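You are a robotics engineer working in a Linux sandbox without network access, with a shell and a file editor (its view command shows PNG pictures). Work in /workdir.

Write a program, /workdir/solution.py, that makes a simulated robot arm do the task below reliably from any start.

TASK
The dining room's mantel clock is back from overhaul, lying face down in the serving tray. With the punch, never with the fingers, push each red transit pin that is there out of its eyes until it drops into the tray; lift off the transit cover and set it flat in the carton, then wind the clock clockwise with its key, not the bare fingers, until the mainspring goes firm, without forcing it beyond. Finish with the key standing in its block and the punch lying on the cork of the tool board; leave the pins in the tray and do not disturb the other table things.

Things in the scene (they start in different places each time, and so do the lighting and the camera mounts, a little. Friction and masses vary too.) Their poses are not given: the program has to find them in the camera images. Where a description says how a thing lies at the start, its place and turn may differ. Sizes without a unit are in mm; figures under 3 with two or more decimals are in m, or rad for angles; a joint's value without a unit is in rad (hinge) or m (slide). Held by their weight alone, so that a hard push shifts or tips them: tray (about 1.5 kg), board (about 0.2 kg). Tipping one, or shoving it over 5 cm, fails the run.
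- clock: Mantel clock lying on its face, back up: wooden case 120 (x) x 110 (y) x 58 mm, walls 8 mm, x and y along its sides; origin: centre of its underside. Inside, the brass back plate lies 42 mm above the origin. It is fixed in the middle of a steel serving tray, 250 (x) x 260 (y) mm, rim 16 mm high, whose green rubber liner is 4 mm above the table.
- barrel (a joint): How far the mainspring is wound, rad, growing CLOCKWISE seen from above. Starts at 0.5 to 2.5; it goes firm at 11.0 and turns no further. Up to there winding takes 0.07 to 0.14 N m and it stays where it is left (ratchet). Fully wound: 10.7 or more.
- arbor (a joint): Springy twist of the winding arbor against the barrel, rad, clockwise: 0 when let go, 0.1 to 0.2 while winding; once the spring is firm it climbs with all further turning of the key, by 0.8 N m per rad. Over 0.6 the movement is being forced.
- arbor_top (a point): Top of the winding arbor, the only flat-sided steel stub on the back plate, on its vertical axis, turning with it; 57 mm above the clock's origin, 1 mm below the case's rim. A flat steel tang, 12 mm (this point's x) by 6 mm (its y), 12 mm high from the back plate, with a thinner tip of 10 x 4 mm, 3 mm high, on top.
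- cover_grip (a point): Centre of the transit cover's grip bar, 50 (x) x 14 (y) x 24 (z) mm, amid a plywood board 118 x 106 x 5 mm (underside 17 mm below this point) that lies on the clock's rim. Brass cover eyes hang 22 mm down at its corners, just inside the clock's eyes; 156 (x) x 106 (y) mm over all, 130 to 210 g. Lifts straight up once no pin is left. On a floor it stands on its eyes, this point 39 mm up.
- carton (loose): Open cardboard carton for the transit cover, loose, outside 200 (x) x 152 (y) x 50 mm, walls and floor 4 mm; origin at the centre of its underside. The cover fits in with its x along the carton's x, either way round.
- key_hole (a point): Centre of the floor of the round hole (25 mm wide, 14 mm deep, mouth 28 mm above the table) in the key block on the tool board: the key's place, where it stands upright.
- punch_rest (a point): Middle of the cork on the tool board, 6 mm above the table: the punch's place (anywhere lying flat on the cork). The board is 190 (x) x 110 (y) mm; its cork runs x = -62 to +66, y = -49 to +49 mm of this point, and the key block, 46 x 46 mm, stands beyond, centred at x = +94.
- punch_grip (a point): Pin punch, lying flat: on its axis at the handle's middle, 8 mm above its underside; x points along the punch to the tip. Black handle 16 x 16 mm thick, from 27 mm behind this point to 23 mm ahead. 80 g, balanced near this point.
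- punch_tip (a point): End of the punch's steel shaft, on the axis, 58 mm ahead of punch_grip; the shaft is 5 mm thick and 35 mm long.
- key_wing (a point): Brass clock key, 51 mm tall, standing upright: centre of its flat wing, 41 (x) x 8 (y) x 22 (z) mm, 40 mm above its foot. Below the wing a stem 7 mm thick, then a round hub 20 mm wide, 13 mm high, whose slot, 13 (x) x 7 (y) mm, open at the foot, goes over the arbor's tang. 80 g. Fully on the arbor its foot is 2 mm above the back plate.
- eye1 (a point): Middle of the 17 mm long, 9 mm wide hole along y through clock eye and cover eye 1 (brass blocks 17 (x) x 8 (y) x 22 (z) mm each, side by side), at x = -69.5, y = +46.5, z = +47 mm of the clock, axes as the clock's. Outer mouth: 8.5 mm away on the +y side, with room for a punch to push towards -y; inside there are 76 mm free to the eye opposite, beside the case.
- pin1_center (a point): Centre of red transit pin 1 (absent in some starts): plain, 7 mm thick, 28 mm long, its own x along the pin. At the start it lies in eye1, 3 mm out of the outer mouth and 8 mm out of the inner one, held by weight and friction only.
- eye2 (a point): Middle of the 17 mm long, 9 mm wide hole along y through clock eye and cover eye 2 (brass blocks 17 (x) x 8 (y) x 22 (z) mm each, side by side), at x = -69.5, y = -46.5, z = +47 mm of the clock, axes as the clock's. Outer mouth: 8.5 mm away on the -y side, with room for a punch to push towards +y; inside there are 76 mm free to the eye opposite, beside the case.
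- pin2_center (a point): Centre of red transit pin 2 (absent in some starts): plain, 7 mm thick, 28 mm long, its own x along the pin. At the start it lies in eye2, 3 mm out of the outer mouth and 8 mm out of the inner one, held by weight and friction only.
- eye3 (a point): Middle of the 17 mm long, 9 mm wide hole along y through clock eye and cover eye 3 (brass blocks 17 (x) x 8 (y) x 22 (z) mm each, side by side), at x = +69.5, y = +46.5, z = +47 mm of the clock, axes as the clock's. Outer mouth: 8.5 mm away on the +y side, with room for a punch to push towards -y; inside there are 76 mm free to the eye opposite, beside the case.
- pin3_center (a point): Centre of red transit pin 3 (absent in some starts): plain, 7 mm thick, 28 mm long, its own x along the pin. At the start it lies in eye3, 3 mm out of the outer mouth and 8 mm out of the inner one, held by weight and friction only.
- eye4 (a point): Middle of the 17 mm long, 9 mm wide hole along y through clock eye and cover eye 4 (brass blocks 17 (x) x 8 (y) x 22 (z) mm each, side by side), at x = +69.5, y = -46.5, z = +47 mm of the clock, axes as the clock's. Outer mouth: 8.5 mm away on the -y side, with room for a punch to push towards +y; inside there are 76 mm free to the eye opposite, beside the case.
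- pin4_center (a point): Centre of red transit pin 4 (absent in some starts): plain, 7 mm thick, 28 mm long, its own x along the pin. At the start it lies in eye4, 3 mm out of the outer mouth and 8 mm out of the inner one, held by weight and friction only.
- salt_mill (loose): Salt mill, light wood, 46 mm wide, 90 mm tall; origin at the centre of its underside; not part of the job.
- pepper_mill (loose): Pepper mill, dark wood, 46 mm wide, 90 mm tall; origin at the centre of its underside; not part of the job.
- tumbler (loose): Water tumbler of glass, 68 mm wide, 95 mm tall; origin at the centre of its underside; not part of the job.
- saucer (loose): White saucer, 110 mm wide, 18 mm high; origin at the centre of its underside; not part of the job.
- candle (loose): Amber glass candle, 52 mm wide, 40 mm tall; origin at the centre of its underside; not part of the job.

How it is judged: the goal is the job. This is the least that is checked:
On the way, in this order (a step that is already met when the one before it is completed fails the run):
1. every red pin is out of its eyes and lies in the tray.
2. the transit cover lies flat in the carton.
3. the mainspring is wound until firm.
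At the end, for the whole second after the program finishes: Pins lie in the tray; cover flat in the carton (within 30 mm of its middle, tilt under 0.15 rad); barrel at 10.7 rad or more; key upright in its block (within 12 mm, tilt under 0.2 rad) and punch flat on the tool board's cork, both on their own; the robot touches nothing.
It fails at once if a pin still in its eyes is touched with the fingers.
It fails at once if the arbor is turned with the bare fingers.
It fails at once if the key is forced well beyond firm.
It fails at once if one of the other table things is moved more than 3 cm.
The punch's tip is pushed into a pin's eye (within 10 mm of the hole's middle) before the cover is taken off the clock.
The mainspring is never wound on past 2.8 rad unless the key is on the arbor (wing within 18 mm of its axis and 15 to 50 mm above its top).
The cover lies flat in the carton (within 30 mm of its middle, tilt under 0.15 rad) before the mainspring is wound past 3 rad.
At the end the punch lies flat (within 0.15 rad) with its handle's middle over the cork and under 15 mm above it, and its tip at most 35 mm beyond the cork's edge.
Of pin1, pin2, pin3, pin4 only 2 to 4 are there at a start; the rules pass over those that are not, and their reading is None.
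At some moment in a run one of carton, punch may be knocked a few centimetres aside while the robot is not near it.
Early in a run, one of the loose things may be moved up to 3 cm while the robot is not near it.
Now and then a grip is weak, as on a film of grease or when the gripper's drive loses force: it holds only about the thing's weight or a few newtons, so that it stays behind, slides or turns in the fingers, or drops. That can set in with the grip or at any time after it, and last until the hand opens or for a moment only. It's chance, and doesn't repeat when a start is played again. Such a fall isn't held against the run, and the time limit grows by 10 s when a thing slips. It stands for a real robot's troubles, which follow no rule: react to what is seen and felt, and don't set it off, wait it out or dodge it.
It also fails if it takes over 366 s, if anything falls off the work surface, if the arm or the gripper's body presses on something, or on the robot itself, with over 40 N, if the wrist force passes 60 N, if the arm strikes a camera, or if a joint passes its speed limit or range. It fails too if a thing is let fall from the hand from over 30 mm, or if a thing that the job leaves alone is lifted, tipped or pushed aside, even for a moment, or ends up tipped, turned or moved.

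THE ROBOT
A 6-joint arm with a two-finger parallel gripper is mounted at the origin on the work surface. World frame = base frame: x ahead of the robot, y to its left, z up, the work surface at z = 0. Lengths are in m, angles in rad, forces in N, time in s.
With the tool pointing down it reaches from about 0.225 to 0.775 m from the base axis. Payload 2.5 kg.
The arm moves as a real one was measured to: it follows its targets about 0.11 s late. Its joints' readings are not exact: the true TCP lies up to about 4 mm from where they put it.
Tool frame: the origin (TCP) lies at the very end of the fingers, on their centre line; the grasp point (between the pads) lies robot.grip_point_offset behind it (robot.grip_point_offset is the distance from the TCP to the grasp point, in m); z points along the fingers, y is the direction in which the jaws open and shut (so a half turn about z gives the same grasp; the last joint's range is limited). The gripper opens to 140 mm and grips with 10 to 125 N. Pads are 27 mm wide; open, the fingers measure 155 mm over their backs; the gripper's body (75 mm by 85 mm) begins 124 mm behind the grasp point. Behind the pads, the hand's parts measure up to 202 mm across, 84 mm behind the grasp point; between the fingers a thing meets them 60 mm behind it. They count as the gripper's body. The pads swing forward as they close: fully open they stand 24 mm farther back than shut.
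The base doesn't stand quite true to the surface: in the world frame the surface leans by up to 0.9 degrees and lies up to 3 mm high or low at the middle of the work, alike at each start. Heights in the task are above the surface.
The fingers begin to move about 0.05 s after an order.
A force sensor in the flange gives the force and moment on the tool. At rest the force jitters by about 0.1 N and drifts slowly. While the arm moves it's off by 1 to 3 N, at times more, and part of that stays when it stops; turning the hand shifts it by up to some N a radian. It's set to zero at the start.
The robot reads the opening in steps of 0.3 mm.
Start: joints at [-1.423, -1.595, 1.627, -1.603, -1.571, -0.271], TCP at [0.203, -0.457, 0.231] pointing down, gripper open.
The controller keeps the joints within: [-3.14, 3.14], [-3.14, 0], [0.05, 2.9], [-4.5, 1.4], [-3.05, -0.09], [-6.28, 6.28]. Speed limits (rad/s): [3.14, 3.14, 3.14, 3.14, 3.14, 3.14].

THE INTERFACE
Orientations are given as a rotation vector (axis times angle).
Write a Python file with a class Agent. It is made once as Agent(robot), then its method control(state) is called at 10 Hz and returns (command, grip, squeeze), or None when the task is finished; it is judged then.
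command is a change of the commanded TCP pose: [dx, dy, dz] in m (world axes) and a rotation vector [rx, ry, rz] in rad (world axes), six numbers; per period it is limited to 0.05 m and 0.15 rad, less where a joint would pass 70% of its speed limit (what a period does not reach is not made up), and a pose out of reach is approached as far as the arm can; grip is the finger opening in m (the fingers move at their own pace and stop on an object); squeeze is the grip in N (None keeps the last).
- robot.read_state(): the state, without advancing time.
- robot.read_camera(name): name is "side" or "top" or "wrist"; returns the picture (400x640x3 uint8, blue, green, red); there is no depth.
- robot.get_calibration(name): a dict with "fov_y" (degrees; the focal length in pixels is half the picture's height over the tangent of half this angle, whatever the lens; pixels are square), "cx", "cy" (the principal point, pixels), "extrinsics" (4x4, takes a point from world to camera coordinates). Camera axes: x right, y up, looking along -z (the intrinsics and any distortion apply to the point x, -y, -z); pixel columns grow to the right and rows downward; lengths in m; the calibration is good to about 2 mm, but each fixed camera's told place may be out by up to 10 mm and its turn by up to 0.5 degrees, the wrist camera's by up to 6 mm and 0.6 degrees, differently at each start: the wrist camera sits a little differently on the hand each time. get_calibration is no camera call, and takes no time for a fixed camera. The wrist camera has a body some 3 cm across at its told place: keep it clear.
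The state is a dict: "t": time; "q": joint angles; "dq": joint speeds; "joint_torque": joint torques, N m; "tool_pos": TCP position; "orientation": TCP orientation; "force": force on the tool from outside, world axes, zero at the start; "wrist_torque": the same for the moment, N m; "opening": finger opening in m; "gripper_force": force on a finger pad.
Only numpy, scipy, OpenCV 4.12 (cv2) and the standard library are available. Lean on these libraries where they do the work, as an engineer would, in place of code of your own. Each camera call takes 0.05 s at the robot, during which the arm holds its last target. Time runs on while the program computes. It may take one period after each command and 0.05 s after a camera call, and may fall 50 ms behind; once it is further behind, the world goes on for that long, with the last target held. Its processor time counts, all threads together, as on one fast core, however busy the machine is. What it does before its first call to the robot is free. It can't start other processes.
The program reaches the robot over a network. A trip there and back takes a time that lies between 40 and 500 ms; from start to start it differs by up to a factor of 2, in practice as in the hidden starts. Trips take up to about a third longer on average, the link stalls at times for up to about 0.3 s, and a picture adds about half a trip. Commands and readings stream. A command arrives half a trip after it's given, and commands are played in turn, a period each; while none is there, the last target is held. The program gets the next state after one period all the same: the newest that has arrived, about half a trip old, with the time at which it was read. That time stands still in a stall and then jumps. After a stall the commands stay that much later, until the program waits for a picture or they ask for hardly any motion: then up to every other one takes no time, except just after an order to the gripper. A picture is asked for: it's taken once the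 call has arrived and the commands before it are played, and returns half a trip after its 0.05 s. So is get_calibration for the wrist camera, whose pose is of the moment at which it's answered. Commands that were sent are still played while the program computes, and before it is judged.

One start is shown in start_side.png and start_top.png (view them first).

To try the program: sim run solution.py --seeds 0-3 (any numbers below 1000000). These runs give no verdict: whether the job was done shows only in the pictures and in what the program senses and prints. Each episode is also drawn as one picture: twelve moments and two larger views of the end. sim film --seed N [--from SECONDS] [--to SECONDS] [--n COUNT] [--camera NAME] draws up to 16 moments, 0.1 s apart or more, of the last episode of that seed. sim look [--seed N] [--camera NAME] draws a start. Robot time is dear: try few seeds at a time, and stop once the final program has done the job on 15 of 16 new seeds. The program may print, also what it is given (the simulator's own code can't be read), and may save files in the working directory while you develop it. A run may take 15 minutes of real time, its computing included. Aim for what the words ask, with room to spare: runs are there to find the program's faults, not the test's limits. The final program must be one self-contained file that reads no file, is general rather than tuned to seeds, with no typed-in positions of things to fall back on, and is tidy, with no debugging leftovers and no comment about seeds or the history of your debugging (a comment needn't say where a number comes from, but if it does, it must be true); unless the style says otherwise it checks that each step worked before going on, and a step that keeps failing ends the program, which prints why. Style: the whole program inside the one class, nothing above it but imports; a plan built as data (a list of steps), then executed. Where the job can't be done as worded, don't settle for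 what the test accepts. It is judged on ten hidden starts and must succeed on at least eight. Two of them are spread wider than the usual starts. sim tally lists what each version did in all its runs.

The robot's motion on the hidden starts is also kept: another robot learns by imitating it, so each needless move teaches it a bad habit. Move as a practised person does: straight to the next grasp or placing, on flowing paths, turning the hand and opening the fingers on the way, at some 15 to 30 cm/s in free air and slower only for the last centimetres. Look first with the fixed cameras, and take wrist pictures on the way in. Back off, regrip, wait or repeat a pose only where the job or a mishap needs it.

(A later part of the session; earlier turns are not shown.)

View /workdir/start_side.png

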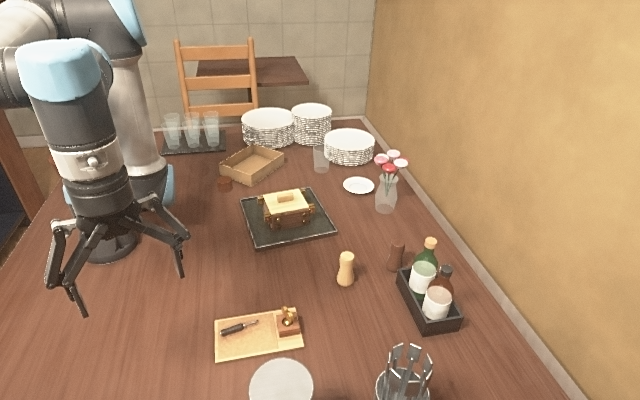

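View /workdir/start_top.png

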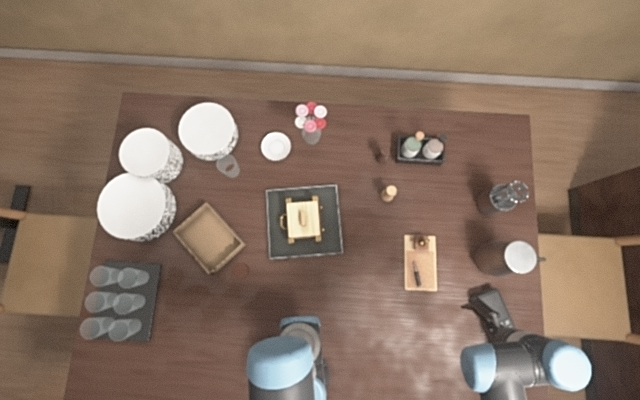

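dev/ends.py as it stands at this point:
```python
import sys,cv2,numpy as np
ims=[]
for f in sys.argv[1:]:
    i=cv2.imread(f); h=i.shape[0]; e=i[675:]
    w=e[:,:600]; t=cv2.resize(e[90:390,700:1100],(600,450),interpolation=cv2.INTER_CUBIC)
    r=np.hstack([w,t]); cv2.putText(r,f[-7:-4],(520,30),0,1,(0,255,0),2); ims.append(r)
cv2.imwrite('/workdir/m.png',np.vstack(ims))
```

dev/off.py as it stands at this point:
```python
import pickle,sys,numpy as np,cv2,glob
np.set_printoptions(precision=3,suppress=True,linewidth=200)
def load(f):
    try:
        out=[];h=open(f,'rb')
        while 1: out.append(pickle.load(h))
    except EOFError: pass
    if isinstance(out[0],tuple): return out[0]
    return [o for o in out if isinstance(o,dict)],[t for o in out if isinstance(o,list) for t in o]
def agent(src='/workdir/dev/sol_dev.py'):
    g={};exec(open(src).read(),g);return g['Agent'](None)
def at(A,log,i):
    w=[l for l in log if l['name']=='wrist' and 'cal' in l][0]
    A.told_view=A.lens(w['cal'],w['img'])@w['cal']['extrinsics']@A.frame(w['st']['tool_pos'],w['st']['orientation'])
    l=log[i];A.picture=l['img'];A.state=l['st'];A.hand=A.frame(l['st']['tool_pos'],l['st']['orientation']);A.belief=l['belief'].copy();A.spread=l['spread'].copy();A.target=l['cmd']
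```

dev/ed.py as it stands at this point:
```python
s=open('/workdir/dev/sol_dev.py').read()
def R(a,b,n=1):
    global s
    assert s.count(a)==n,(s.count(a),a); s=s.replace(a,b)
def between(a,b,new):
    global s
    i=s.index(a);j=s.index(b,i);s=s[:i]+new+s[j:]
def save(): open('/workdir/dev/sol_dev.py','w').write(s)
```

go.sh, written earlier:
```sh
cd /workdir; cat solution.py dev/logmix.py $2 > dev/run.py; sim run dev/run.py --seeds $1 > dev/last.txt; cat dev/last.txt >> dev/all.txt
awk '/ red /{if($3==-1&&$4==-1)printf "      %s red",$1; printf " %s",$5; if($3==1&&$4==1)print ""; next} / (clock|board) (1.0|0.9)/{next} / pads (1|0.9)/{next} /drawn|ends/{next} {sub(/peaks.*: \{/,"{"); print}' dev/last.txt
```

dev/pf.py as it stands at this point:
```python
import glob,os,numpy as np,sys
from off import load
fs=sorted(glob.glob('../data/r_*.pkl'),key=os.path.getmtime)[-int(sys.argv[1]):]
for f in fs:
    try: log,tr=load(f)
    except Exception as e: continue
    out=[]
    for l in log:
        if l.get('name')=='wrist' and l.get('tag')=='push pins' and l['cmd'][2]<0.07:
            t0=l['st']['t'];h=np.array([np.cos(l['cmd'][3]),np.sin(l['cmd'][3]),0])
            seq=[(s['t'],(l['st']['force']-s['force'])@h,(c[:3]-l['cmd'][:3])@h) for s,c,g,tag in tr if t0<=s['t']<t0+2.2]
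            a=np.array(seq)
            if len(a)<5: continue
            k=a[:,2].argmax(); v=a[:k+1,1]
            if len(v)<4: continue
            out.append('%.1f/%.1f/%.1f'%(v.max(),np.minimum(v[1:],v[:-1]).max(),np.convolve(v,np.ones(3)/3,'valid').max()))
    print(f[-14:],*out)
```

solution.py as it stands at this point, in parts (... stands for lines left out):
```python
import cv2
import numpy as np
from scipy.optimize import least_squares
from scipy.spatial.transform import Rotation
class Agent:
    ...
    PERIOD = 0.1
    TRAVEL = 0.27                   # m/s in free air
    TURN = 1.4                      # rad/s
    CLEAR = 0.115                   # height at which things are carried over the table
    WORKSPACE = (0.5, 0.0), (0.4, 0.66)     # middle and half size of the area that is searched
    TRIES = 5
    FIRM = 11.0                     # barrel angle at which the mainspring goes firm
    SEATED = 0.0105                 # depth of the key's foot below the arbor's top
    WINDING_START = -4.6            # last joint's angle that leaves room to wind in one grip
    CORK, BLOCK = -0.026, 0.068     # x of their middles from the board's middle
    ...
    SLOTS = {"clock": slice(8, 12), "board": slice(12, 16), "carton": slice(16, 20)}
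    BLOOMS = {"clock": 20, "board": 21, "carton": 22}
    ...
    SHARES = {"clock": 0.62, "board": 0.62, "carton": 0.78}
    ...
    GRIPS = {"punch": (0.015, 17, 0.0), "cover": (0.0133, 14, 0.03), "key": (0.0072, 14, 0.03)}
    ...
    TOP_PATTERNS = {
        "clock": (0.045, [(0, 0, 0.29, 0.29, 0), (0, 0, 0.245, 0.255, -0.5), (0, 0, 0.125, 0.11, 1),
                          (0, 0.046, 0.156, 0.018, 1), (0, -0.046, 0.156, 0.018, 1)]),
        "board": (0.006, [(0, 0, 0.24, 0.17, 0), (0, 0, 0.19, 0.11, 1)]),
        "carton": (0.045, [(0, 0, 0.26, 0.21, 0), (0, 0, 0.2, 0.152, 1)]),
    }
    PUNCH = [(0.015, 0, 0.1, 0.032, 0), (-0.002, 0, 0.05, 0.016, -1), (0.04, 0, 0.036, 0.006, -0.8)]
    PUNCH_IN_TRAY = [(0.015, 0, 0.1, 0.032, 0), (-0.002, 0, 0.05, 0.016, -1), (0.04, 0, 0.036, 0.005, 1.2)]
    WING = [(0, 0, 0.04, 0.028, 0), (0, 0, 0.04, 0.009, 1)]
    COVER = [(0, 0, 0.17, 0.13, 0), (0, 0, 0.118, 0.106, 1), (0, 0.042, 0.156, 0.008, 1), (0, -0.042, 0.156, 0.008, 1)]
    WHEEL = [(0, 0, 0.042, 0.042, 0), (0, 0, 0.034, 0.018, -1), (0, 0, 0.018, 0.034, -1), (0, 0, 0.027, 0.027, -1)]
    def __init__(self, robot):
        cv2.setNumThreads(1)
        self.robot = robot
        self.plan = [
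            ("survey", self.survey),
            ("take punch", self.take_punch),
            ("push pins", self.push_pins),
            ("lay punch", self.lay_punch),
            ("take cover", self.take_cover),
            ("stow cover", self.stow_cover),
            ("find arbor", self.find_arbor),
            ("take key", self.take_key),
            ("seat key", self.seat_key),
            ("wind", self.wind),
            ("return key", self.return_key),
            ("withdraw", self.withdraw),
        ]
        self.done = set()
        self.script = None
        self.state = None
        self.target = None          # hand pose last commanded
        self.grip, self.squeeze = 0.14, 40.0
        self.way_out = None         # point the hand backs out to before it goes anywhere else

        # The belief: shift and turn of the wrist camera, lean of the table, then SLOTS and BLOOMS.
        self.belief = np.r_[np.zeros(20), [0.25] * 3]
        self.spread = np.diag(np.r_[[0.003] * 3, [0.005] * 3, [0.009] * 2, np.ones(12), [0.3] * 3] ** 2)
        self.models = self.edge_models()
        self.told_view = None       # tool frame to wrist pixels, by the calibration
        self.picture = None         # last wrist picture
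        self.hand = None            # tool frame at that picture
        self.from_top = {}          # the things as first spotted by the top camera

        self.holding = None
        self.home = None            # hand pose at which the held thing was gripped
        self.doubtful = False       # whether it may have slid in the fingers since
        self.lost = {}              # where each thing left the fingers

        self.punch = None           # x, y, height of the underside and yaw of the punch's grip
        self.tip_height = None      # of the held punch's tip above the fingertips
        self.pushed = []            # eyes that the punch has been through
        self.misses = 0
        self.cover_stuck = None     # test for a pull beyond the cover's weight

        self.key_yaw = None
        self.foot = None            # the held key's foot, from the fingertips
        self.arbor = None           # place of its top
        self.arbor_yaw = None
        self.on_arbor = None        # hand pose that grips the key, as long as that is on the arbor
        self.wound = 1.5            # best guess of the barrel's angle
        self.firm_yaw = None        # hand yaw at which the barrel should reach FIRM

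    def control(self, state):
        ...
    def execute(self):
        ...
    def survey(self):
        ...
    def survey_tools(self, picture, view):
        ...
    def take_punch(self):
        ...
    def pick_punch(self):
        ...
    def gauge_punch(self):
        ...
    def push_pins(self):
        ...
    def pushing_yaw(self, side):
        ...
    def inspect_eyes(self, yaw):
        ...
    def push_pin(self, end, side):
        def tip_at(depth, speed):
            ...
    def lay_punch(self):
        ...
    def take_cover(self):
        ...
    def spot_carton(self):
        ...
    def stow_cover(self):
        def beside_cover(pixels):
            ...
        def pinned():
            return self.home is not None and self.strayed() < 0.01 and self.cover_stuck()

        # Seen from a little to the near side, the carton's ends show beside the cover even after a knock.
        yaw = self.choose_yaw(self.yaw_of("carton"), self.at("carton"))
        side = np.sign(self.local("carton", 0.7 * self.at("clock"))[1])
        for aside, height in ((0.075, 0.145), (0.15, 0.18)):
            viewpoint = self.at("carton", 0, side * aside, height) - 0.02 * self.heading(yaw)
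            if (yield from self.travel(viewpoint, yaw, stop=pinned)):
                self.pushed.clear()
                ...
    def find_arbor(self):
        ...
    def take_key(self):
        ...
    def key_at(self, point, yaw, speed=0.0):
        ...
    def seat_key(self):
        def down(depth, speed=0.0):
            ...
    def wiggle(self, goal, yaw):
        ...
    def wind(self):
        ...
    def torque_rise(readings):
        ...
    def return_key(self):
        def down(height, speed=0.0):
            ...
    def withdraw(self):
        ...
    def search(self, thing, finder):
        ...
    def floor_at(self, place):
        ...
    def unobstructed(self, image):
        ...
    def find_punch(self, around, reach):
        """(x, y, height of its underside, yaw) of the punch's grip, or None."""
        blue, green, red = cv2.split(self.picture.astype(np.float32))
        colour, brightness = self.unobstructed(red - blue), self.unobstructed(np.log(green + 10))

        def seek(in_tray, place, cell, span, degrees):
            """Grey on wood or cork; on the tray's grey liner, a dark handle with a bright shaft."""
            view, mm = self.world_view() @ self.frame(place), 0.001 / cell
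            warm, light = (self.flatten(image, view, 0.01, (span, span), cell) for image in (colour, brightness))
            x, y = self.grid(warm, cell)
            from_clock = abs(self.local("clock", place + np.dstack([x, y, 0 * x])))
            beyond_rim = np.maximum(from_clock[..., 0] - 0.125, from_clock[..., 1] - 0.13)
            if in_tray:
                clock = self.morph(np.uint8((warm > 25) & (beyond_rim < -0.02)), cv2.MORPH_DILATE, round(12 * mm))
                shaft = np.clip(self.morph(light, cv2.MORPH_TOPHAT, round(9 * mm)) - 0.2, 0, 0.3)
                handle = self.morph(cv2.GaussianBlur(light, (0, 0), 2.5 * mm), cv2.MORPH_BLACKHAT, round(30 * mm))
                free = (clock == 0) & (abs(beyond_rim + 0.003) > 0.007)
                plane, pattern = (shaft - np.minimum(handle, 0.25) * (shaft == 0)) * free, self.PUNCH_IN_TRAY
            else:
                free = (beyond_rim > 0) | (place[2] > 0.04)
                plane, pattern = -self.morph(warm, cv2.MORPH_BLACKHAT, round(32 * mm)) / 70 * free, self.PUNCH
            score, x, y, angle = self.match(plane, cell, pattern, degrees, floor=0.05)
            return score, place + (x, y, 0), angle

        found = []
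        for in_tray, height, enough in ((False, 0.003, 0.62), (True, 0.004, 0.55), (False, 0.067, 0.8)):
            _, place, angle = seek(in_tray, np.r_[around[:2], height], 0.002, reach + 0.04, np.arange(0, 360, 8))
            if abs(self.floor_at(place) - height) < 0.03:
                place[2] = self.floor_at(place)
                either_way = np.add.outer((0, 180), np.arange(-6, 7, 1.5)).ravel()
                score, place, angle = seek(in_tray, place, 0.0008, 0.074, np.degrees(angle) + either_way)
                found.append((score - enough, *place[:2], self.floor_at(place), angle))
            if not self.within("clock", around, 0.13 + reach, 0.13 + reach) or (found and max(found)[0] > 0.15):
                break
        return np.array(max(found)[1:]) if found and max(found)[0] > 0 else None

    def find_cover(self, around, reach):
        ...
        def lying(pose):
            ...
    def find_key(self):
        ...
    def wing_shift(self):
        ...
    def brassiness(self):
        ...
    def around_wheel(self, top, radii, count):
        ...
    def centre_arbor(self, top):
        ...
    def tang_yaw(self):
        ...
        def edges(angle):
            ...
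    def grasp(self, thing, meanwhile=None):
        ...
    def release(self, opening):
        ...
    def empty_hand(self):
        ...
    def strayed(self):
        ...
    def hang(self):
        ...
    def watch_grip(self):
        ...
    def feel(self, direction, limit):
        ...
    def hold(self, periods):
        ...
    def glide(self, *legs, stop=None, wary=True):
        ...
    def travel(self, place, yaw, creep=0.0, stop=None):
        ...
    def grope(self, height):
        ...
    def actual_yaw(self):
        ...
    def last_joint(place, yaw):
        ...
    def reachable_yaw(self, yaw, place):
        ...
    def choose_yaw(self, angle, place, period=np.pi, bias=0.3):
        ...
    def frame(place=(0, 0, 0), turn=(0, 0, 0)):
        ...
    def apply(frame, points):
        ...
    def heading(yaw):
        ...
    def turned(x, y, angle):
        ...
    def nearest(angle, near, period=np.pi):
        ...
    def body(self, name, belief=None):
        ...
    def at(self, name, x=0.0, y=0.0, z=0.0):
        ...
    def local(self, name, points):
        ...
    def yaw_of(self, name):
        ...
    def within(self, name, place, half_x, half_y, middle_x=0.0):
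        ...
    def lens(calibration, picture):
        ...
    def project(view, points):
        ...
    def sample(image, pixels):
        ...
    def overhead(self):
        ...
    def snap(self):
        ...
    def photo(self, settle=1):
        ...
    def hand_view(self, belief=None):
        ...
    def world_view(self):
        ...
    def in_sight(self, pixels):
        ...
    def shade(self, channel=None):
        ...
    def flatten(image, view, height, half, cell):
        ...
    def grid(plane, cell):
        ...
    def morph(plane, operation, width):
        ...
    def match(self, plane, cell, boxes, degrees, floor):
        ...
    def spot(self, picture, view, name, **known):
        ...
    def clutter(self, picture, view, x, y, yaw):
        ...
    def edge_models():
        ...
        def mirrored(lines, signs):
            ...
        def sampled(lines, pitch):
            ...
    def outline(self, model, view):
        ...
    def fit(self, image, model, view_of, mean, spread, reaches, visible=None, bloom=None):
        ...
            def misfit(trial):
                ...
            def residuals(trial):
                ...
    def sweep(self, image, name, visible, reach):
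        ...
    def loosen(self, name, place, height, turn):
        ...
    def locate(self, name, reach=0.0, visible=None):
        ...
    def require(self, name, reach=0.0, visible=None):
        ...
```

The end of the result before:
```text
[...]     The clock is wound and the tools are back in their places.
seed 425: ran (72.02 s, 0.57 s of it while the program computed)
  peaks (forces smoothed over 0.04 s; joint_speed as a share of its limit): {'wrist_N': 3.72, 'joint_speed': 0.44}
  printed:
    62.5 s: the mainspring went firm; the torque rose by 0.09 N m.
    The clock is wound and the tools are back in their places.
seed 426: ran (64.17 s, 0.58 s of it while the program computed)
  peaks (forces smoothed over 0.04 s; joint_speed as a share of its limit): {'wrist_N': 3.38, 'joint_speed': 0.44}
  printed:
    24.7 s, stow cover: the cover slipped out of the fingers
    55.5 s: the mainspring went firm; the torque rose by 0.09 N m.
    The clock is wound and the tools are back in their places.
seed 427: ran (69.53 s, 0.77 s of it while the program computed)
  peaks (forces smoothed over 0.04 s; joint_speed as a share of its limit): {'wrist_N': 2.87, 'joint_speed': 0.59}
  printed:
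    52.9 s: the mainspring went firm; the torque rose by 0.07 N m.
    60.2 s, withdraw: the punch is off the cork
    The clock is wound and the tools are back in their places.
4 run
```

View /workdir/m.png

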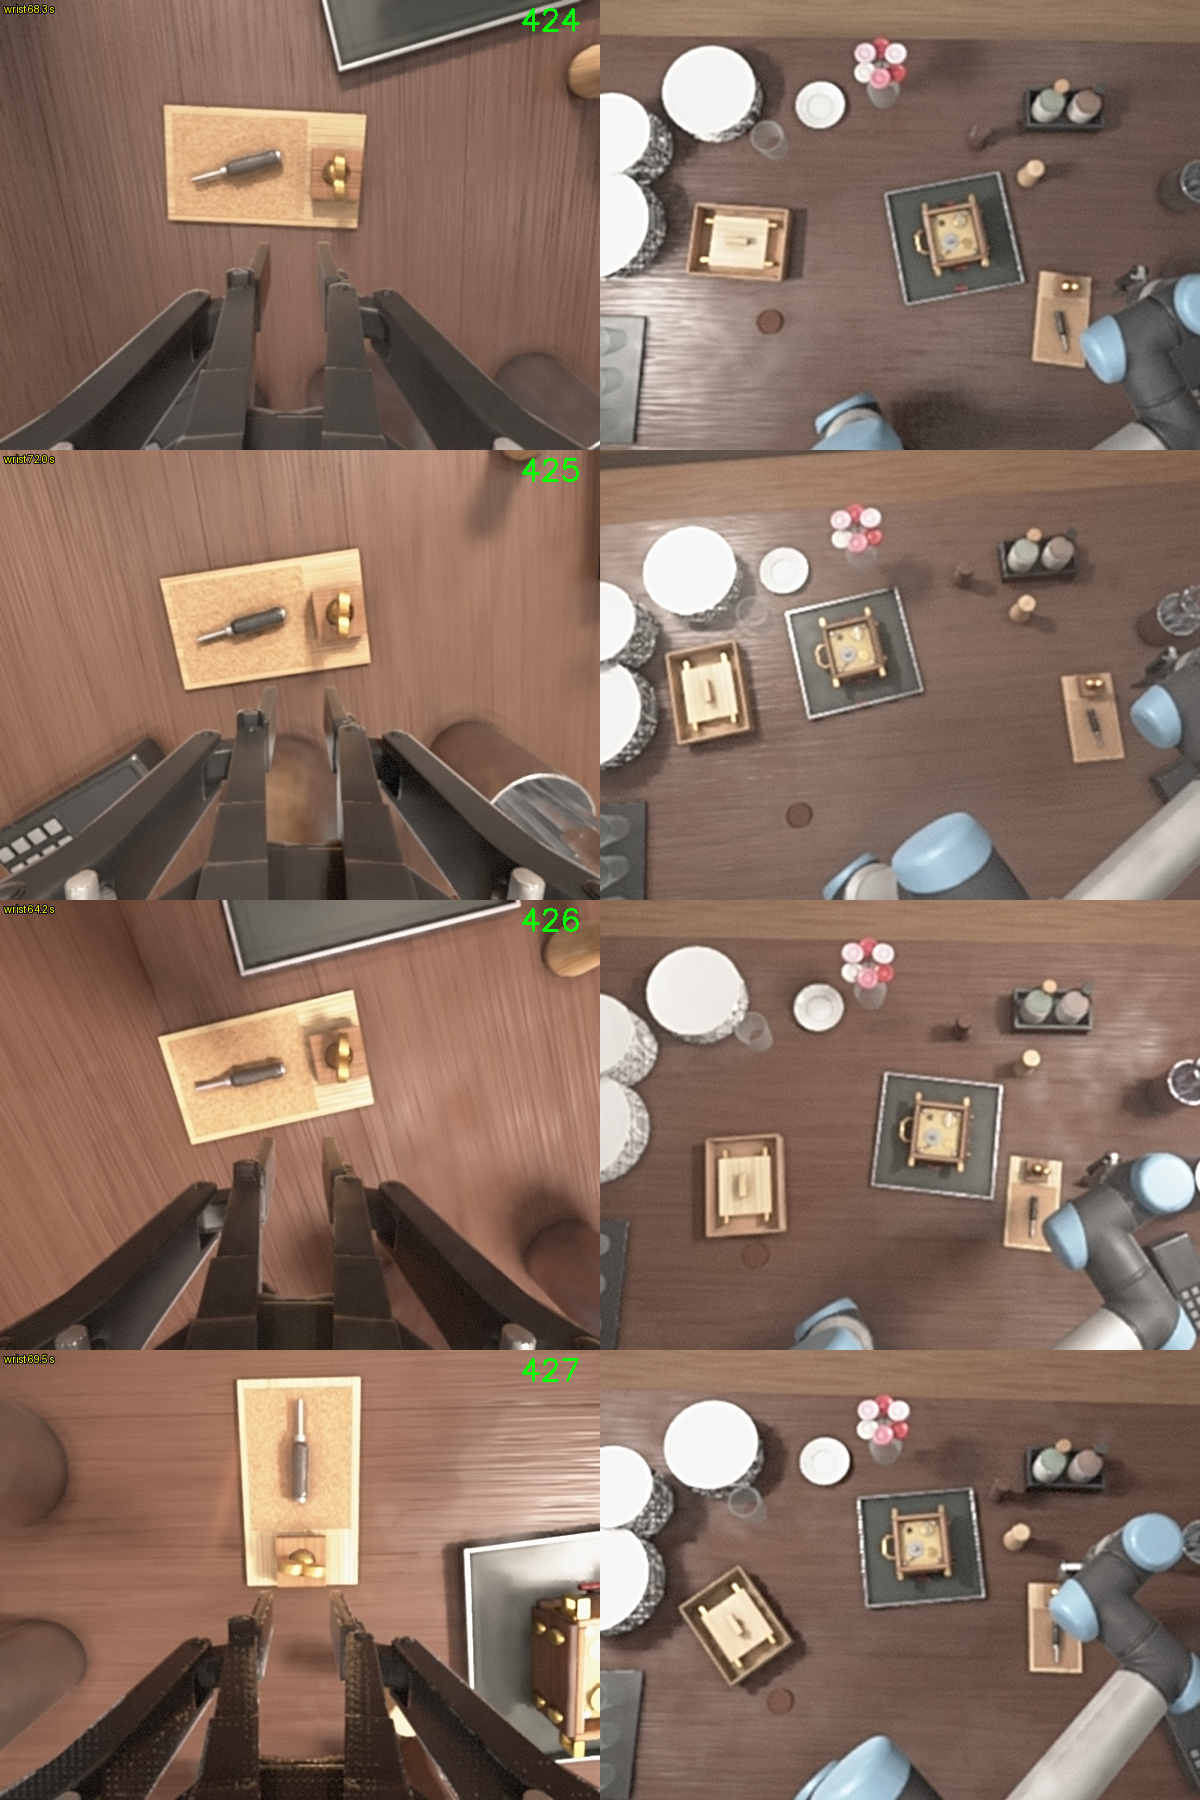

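```bash
cd /workdir; sim run solution.py --seeds 428-431 | tee -a dev/final.txt | grep -v drawn; python3 dev/ends.py $(ls -t pics/film_*_???.png | head -4 | sort)
```

View /workdir/m.png

```text
seed 428: ran (68.25 s, 0.88 s of it while the program computed)
  peaks (forces smoothed over 0.04 s; joint_speed as a share of its limit): {'wrist_N': 3.61, 'joint_speed': 0.46}
  printed:
    50.0 s: the mainspring went firm; the torque rose by 0.08 N m.
    57.1 s, withdraw: the punch is off the cork
    The clock is wound and the tools are back in their places.
seed 429: ran (68.27 s, 0.67 s of it while the program computed)
  peaks (forces smoothed over 0.04 s; joint_speed as a share of its limit): {'wrist_N': 2.89, 'joint_speed': 0.44}
  printed:
    59.8 s: the mainspring went firm; the torque rose by 0.07 N m.
    The clock is wound and the tools are back in their places.
seed 430: ran (62.42 s, 0.6 s of it while the program computed)
  peaks (forces smoothed over 0.04 s; joint_speed as a share of its limit): {'wrist_N': 3.39, 'joint_speed': 0.44}
  printed:
    53.3 s: the mainspring went firm; the torque rose by 0.08 N m.
    The clock is wound and the tools are back in their places.
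seed 431: ran (104.04 s, 1.82 s of it while the program computed)
  peaks (forces smoothed over 0.04 s; joint_speed as a share of its limit): {'wrist_N': 16.8, 'joint_speed': 0.44}
  printed:
    8.7 s, take punch: no firm grip on the punch
    15.4 s, push pins: the grip on the punch is weak
    70.5 s: the mainspring went firm; the torque rose by 0.08 N m.
    78.5 s, withdraw: the punch is off the cork
    83.8 s, take punch: no firm grip on the punch
    89.9 s, take punch: no firm grip on the punch
    96.4 s, take punch: no firm grip on the punch
    102.6 s, take punch: no firm grip on the punch
    Giving up: 'take punch' keeps failing.
4 run
```

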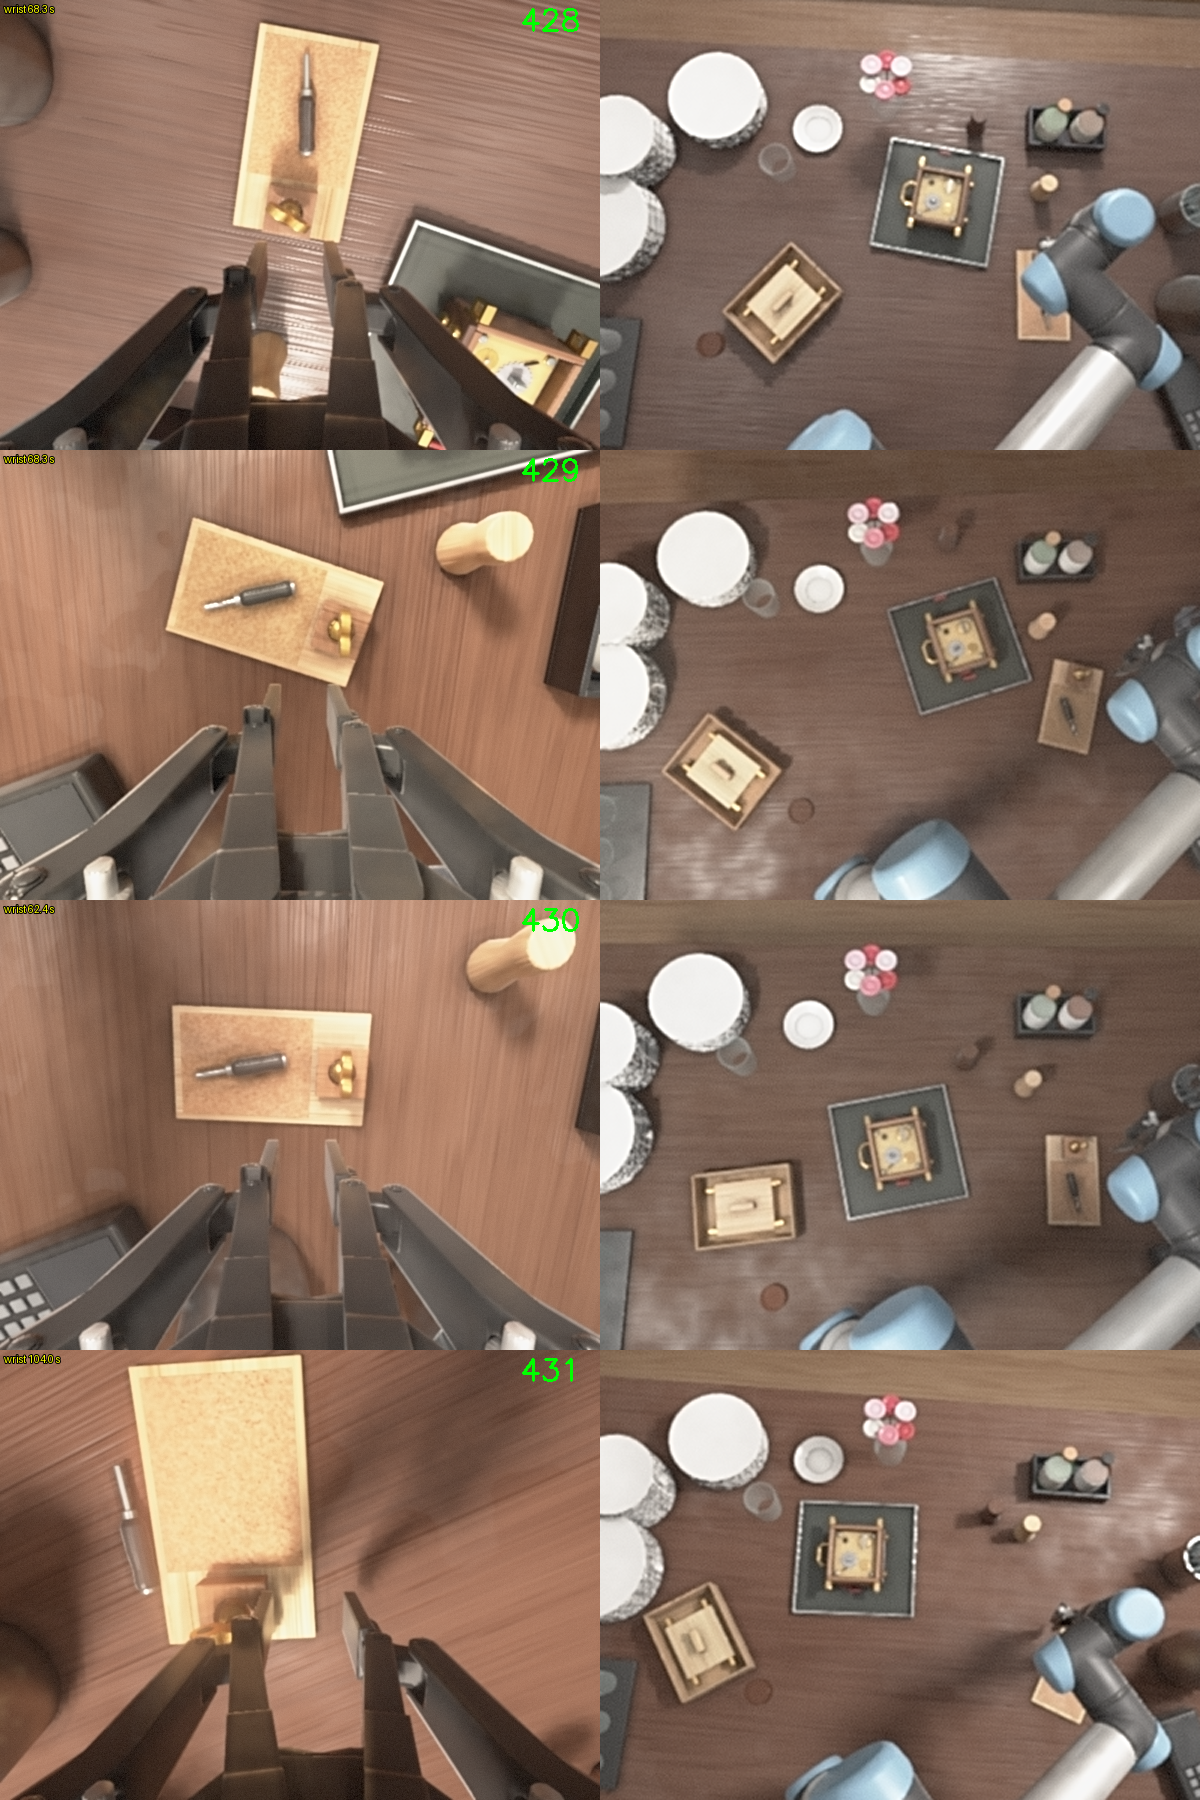

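```bash
cd /workdir; cat > dev/two.py <<'E'

class Agent(Agent):
    TRIES=3
E
bash dev/go.sh 431 dev/two.py | cut -c1-140 | grep "seed\|pkl\|punch"; f=$(grep -o "/workdir/data/r_.*pkl" dev/last.txt); cd dev; cat > t15.py <<'E'
from off import *
log,_=load(sys.argv[1]); A=agent(); ims=[]
for i,l in enumerate(log):
    if l['name']=='wrist' and (l['tag']=='withdraw' or l['tag']=='take punch' and l['cmd'][2]>0.08):
        at(A,log,i); im=A.picture.copy(); b,g,r=cv2.split(im.astype(np.float32)); w=A.unobstructed(r-b)
        bh=A.morph(w,cv2.MORPH_BLACKHAT,33)
        ims.append(np.hstack([im,cv2.cvtColor(np.uint8(np.clip(w*2,0,255)),cv2.COLOR_GRAY2BGR),cv2.cvtColor(np.uint8(np.clip(bh*4,0,255)),cv2.COLOR_GRAY2BGR)])[:300])
cv2.imwrite('../m.png',np.vstack(ims[:6]))
E
python3 t15.py $f
```

View /workdir/m.png

```text
seed 431: ran (85.13 s, 1.25 s of it while the program computed)
    /workdir/data/r_6720897582.pkl
      2.5 punch 0.818 [0.456, -0.35, 0.004] 2.819
    8.8 s, take punch: no firm grip on the punch
      10.4 punch 0.829 [0.457, -0.351, 0.003] 2.793
      11.7 punch 0.837 [0.363, -0.366, 0.002] 0.166
      72.1 punch 0.795 [0.456, -0.351, 0.003] 2.793
    72.1 s, withdraw: the punch is off the cork
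      74.0 punch 0.75 [0.457, -0.35, 0.002] 2.793
    77.4 s, take punch: no firm grip on the punch
      79.0 punch 0.795 [0.459, -0.355, 0.002] 2.766
      80.3 punch 0.762 [0.457, -0.354, 0.002] 2.766
    83.7 s, take punch: no firm grip on the punch
    Giving up: 'take punch' keeps failing.
```

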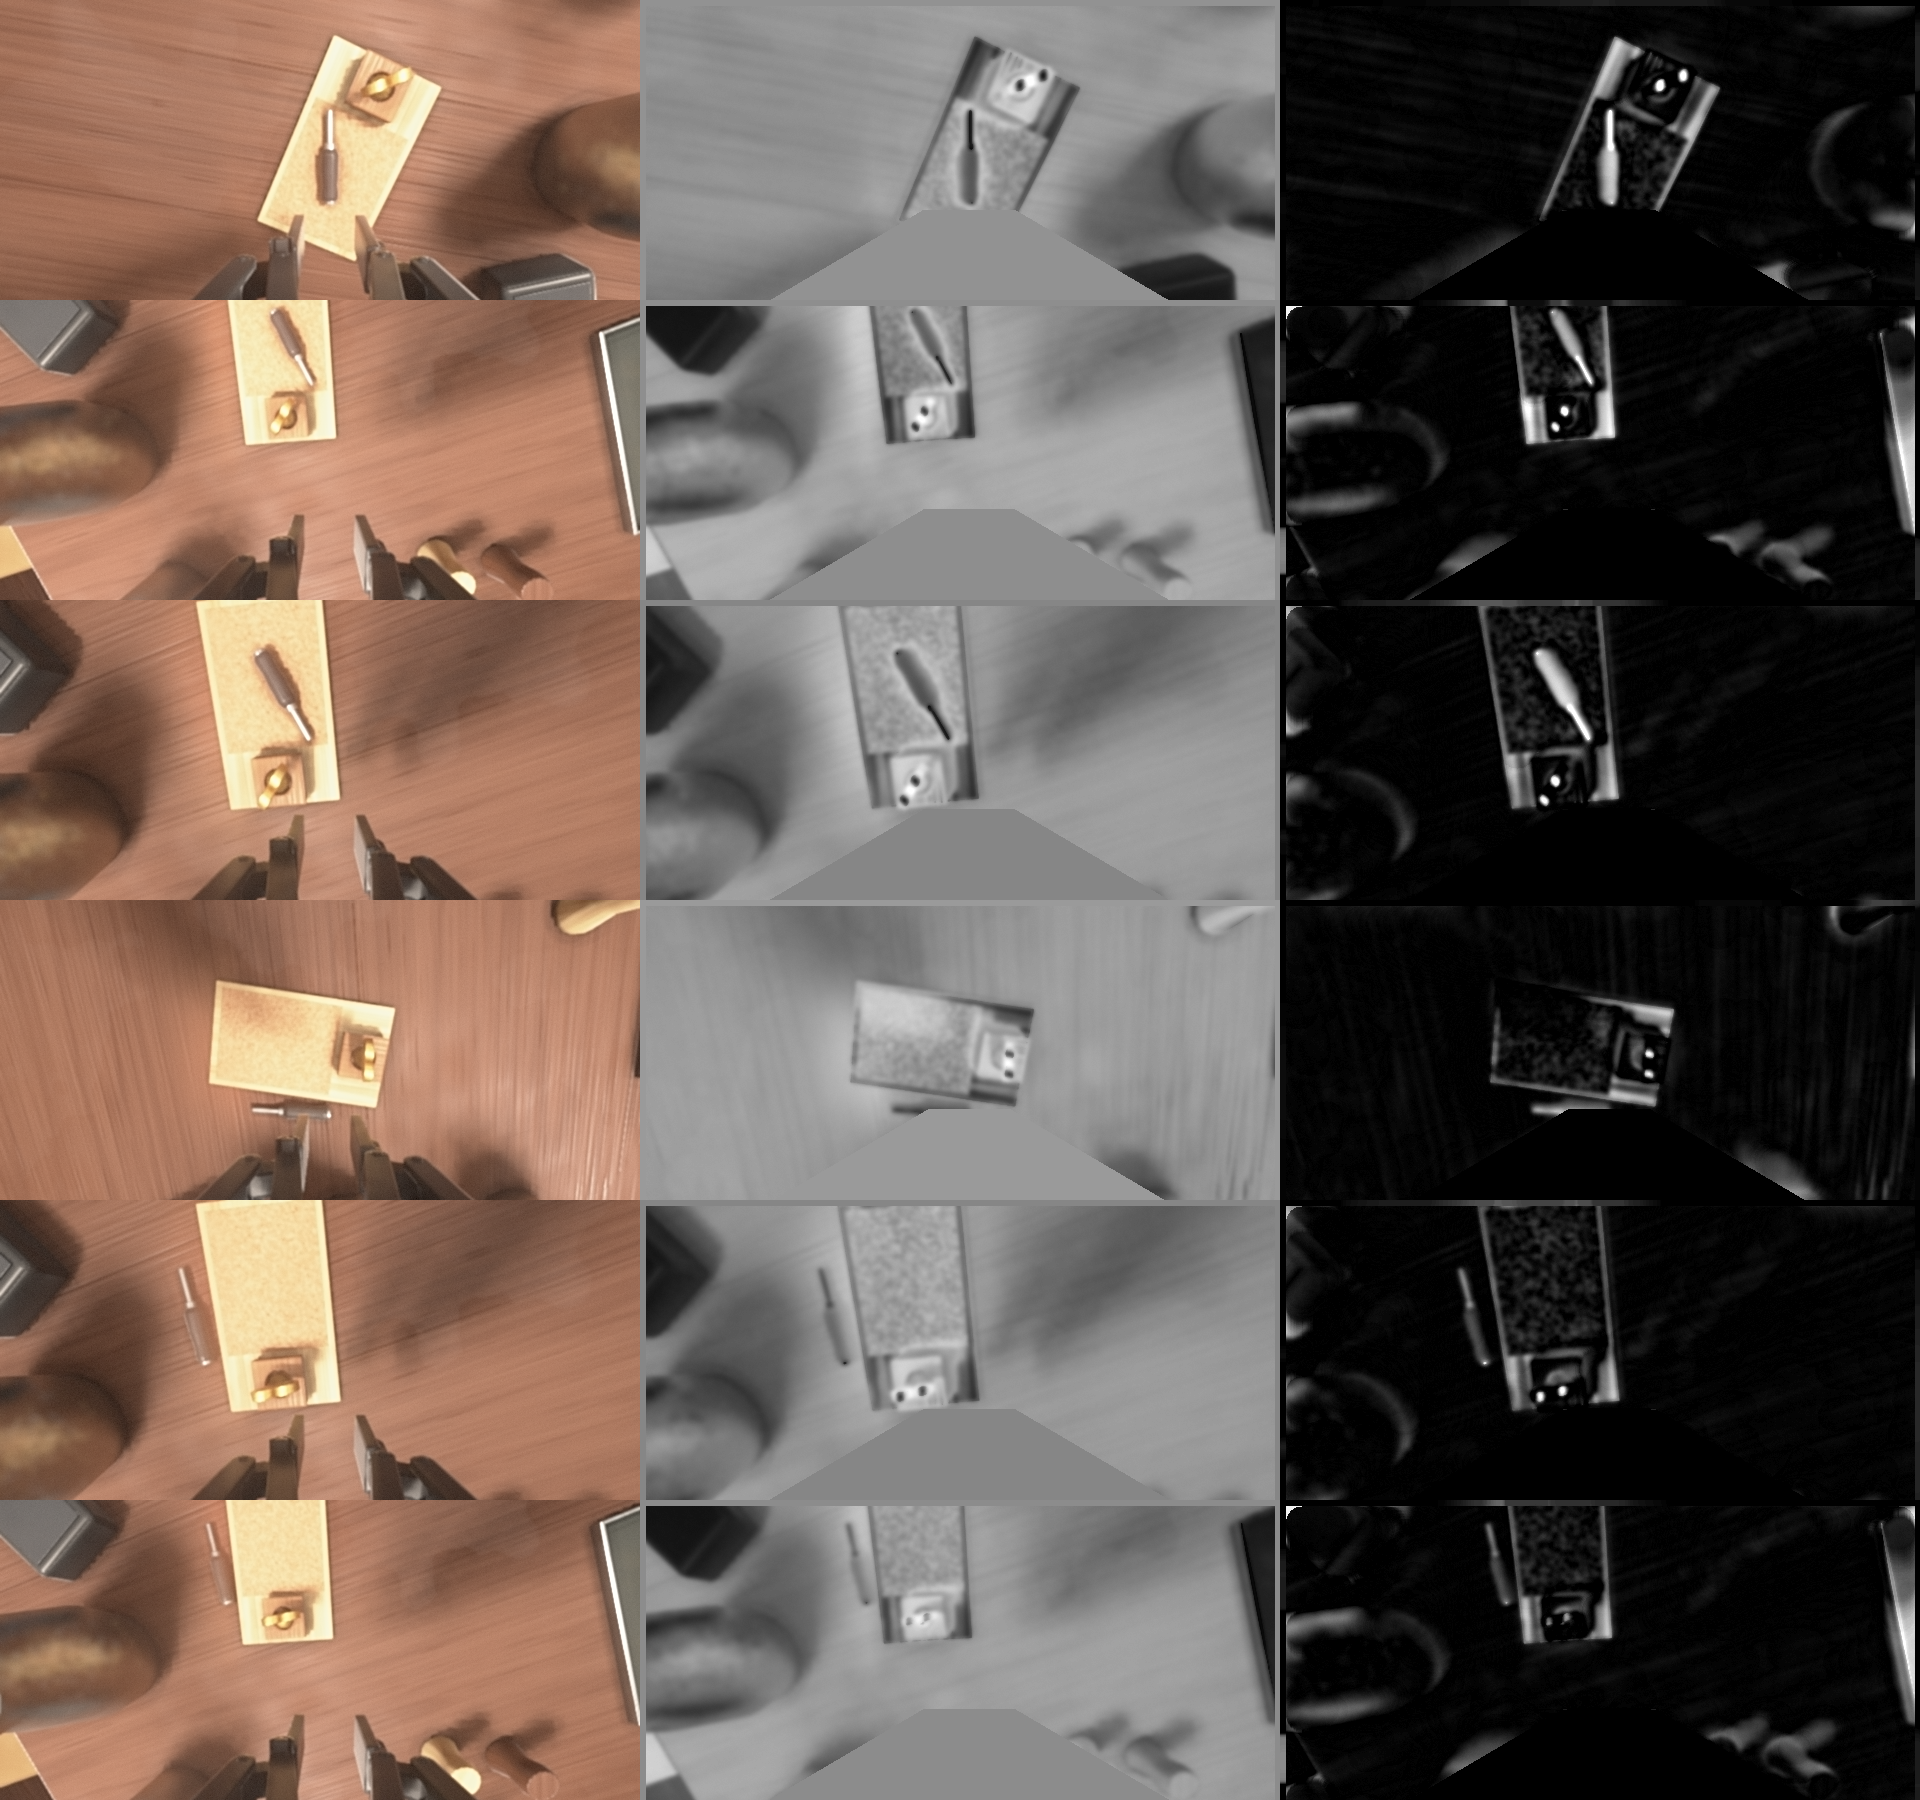

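```bash
cd /workdir/dev; cp sol_dev.py sol_v33.py; python3 - <<'E'
from ed import *
R('''        colour, brightness = self.unobstructed(red - blue), self.unobstructed(np.log(green + 10))
''','''        colour = self.unobstructed((red - blue + self.GW * (green - blue)) / (1 + self.GW / 2))
        brightness = self.unobstructed(np.log(green + 10))
''')
save()
E
cat > t16.py <<'E'
from off import *
import os
A=agent(); out=[]
A.debug=lambda *v: out.append(v) if v[0]=='punch' else None
rows=[];ims=[];seen=set()
for f in sorted(glob.glob('../data/r_*.pkl'),key=os.path.getmtime)[-64:]:
    log,tr=load(f)
    if not log or 'belief' not in log[0] or 'tag' not in log[0] or len(log[0]['belief'])!=23 or '43621' in f: continue
    for i,l in enumerate(log):
        if l['name']!='wrist' or not (l['tag']=='withdraw' or (l['tag']=='take punch' and l['cmd'][2]>0.08)): continue
        key=(tuple(np.round(l['cmd'][:3],2)),l['tag'])
        if key in seen: continue
        seen.add(key)
        at(A,log,i); A.done={'take cover'} if l['tag']=='withdraw' else set()
        h=A.heading(l['cmd'][3]); high=l['cmd'][2]>0.17
        if not high: A.locate('board',0.03)
        around=A.at('board',A.CORK,0,.006) if l['tag']=='withdraw' else np.r_[(l['cmd'][:3]+h*(0.09 if high else 0.03))[:2],0]
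        r=[]
        for w in (0,1,2):
            A.GW=w; out.clear(); p=A.find_punch(around,0.15 if high else 0.09); r.append((p,max(o[1] for o in out) if out else 0))
        P=[p for p,_ in r]
        same=all(p is not None for p in P) and all(np.linalg.norm((p-P[0])[:2])<0.003 and np.cos(p[3]-P[0][3])>0.997 for p in P)
        if same: rows.append([s for _,s in r]+[*(np.array(A.turned(*(P[2]-P[0])[:2],P[0][3]))*1e3),P[2][3]-P[0][3]])
        else:
            im=A.picture.copy()
            for k,(p,s) in enumerate(r):
                c=[(255,0,0),(0,255,0),(0,0,255)][k]; cv2.putText(im,'%.2f'%s,(5,20+20*k),0,.6,c,2)
                if p is not None:
                    a,b=np.int32(A.project(A.world_view(),[p[:3]+(0,0,.008),p[:3]+(0,0,.008)+0.058*A.heading(p[3])])); cv2.arrowedLine(im,tuple(a+2*k-2),tuple(b+2*k-2),c,1)
            ims.append(im[:300])
rows=np.array(rows); print(len(rows),len(ims)); print(np.sort(rows[:,:3],0)[:5],np.median(rows,0),rows[:,3:5].std(0))
ims+=[0*ims[0]]*(-len(ims)%3); cv2.imwrite('../m.png',np.vstack([np.hstack(ims[i:i+3]) for i in range(0,len(ims),3)]))
E
python3 t16.py
```

View /workdir/m.png

```text
82 7
[[0.569 0.574 0.573]
 [0.574 0.575 0.581]
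 [0.579 0.58  0.581]
 [0.605 0.605 0.605]
 [0.607 0.609 0.614]] [0.883 0.877 0.876 0.    0.    0.   ] [0.491 0.305]
```

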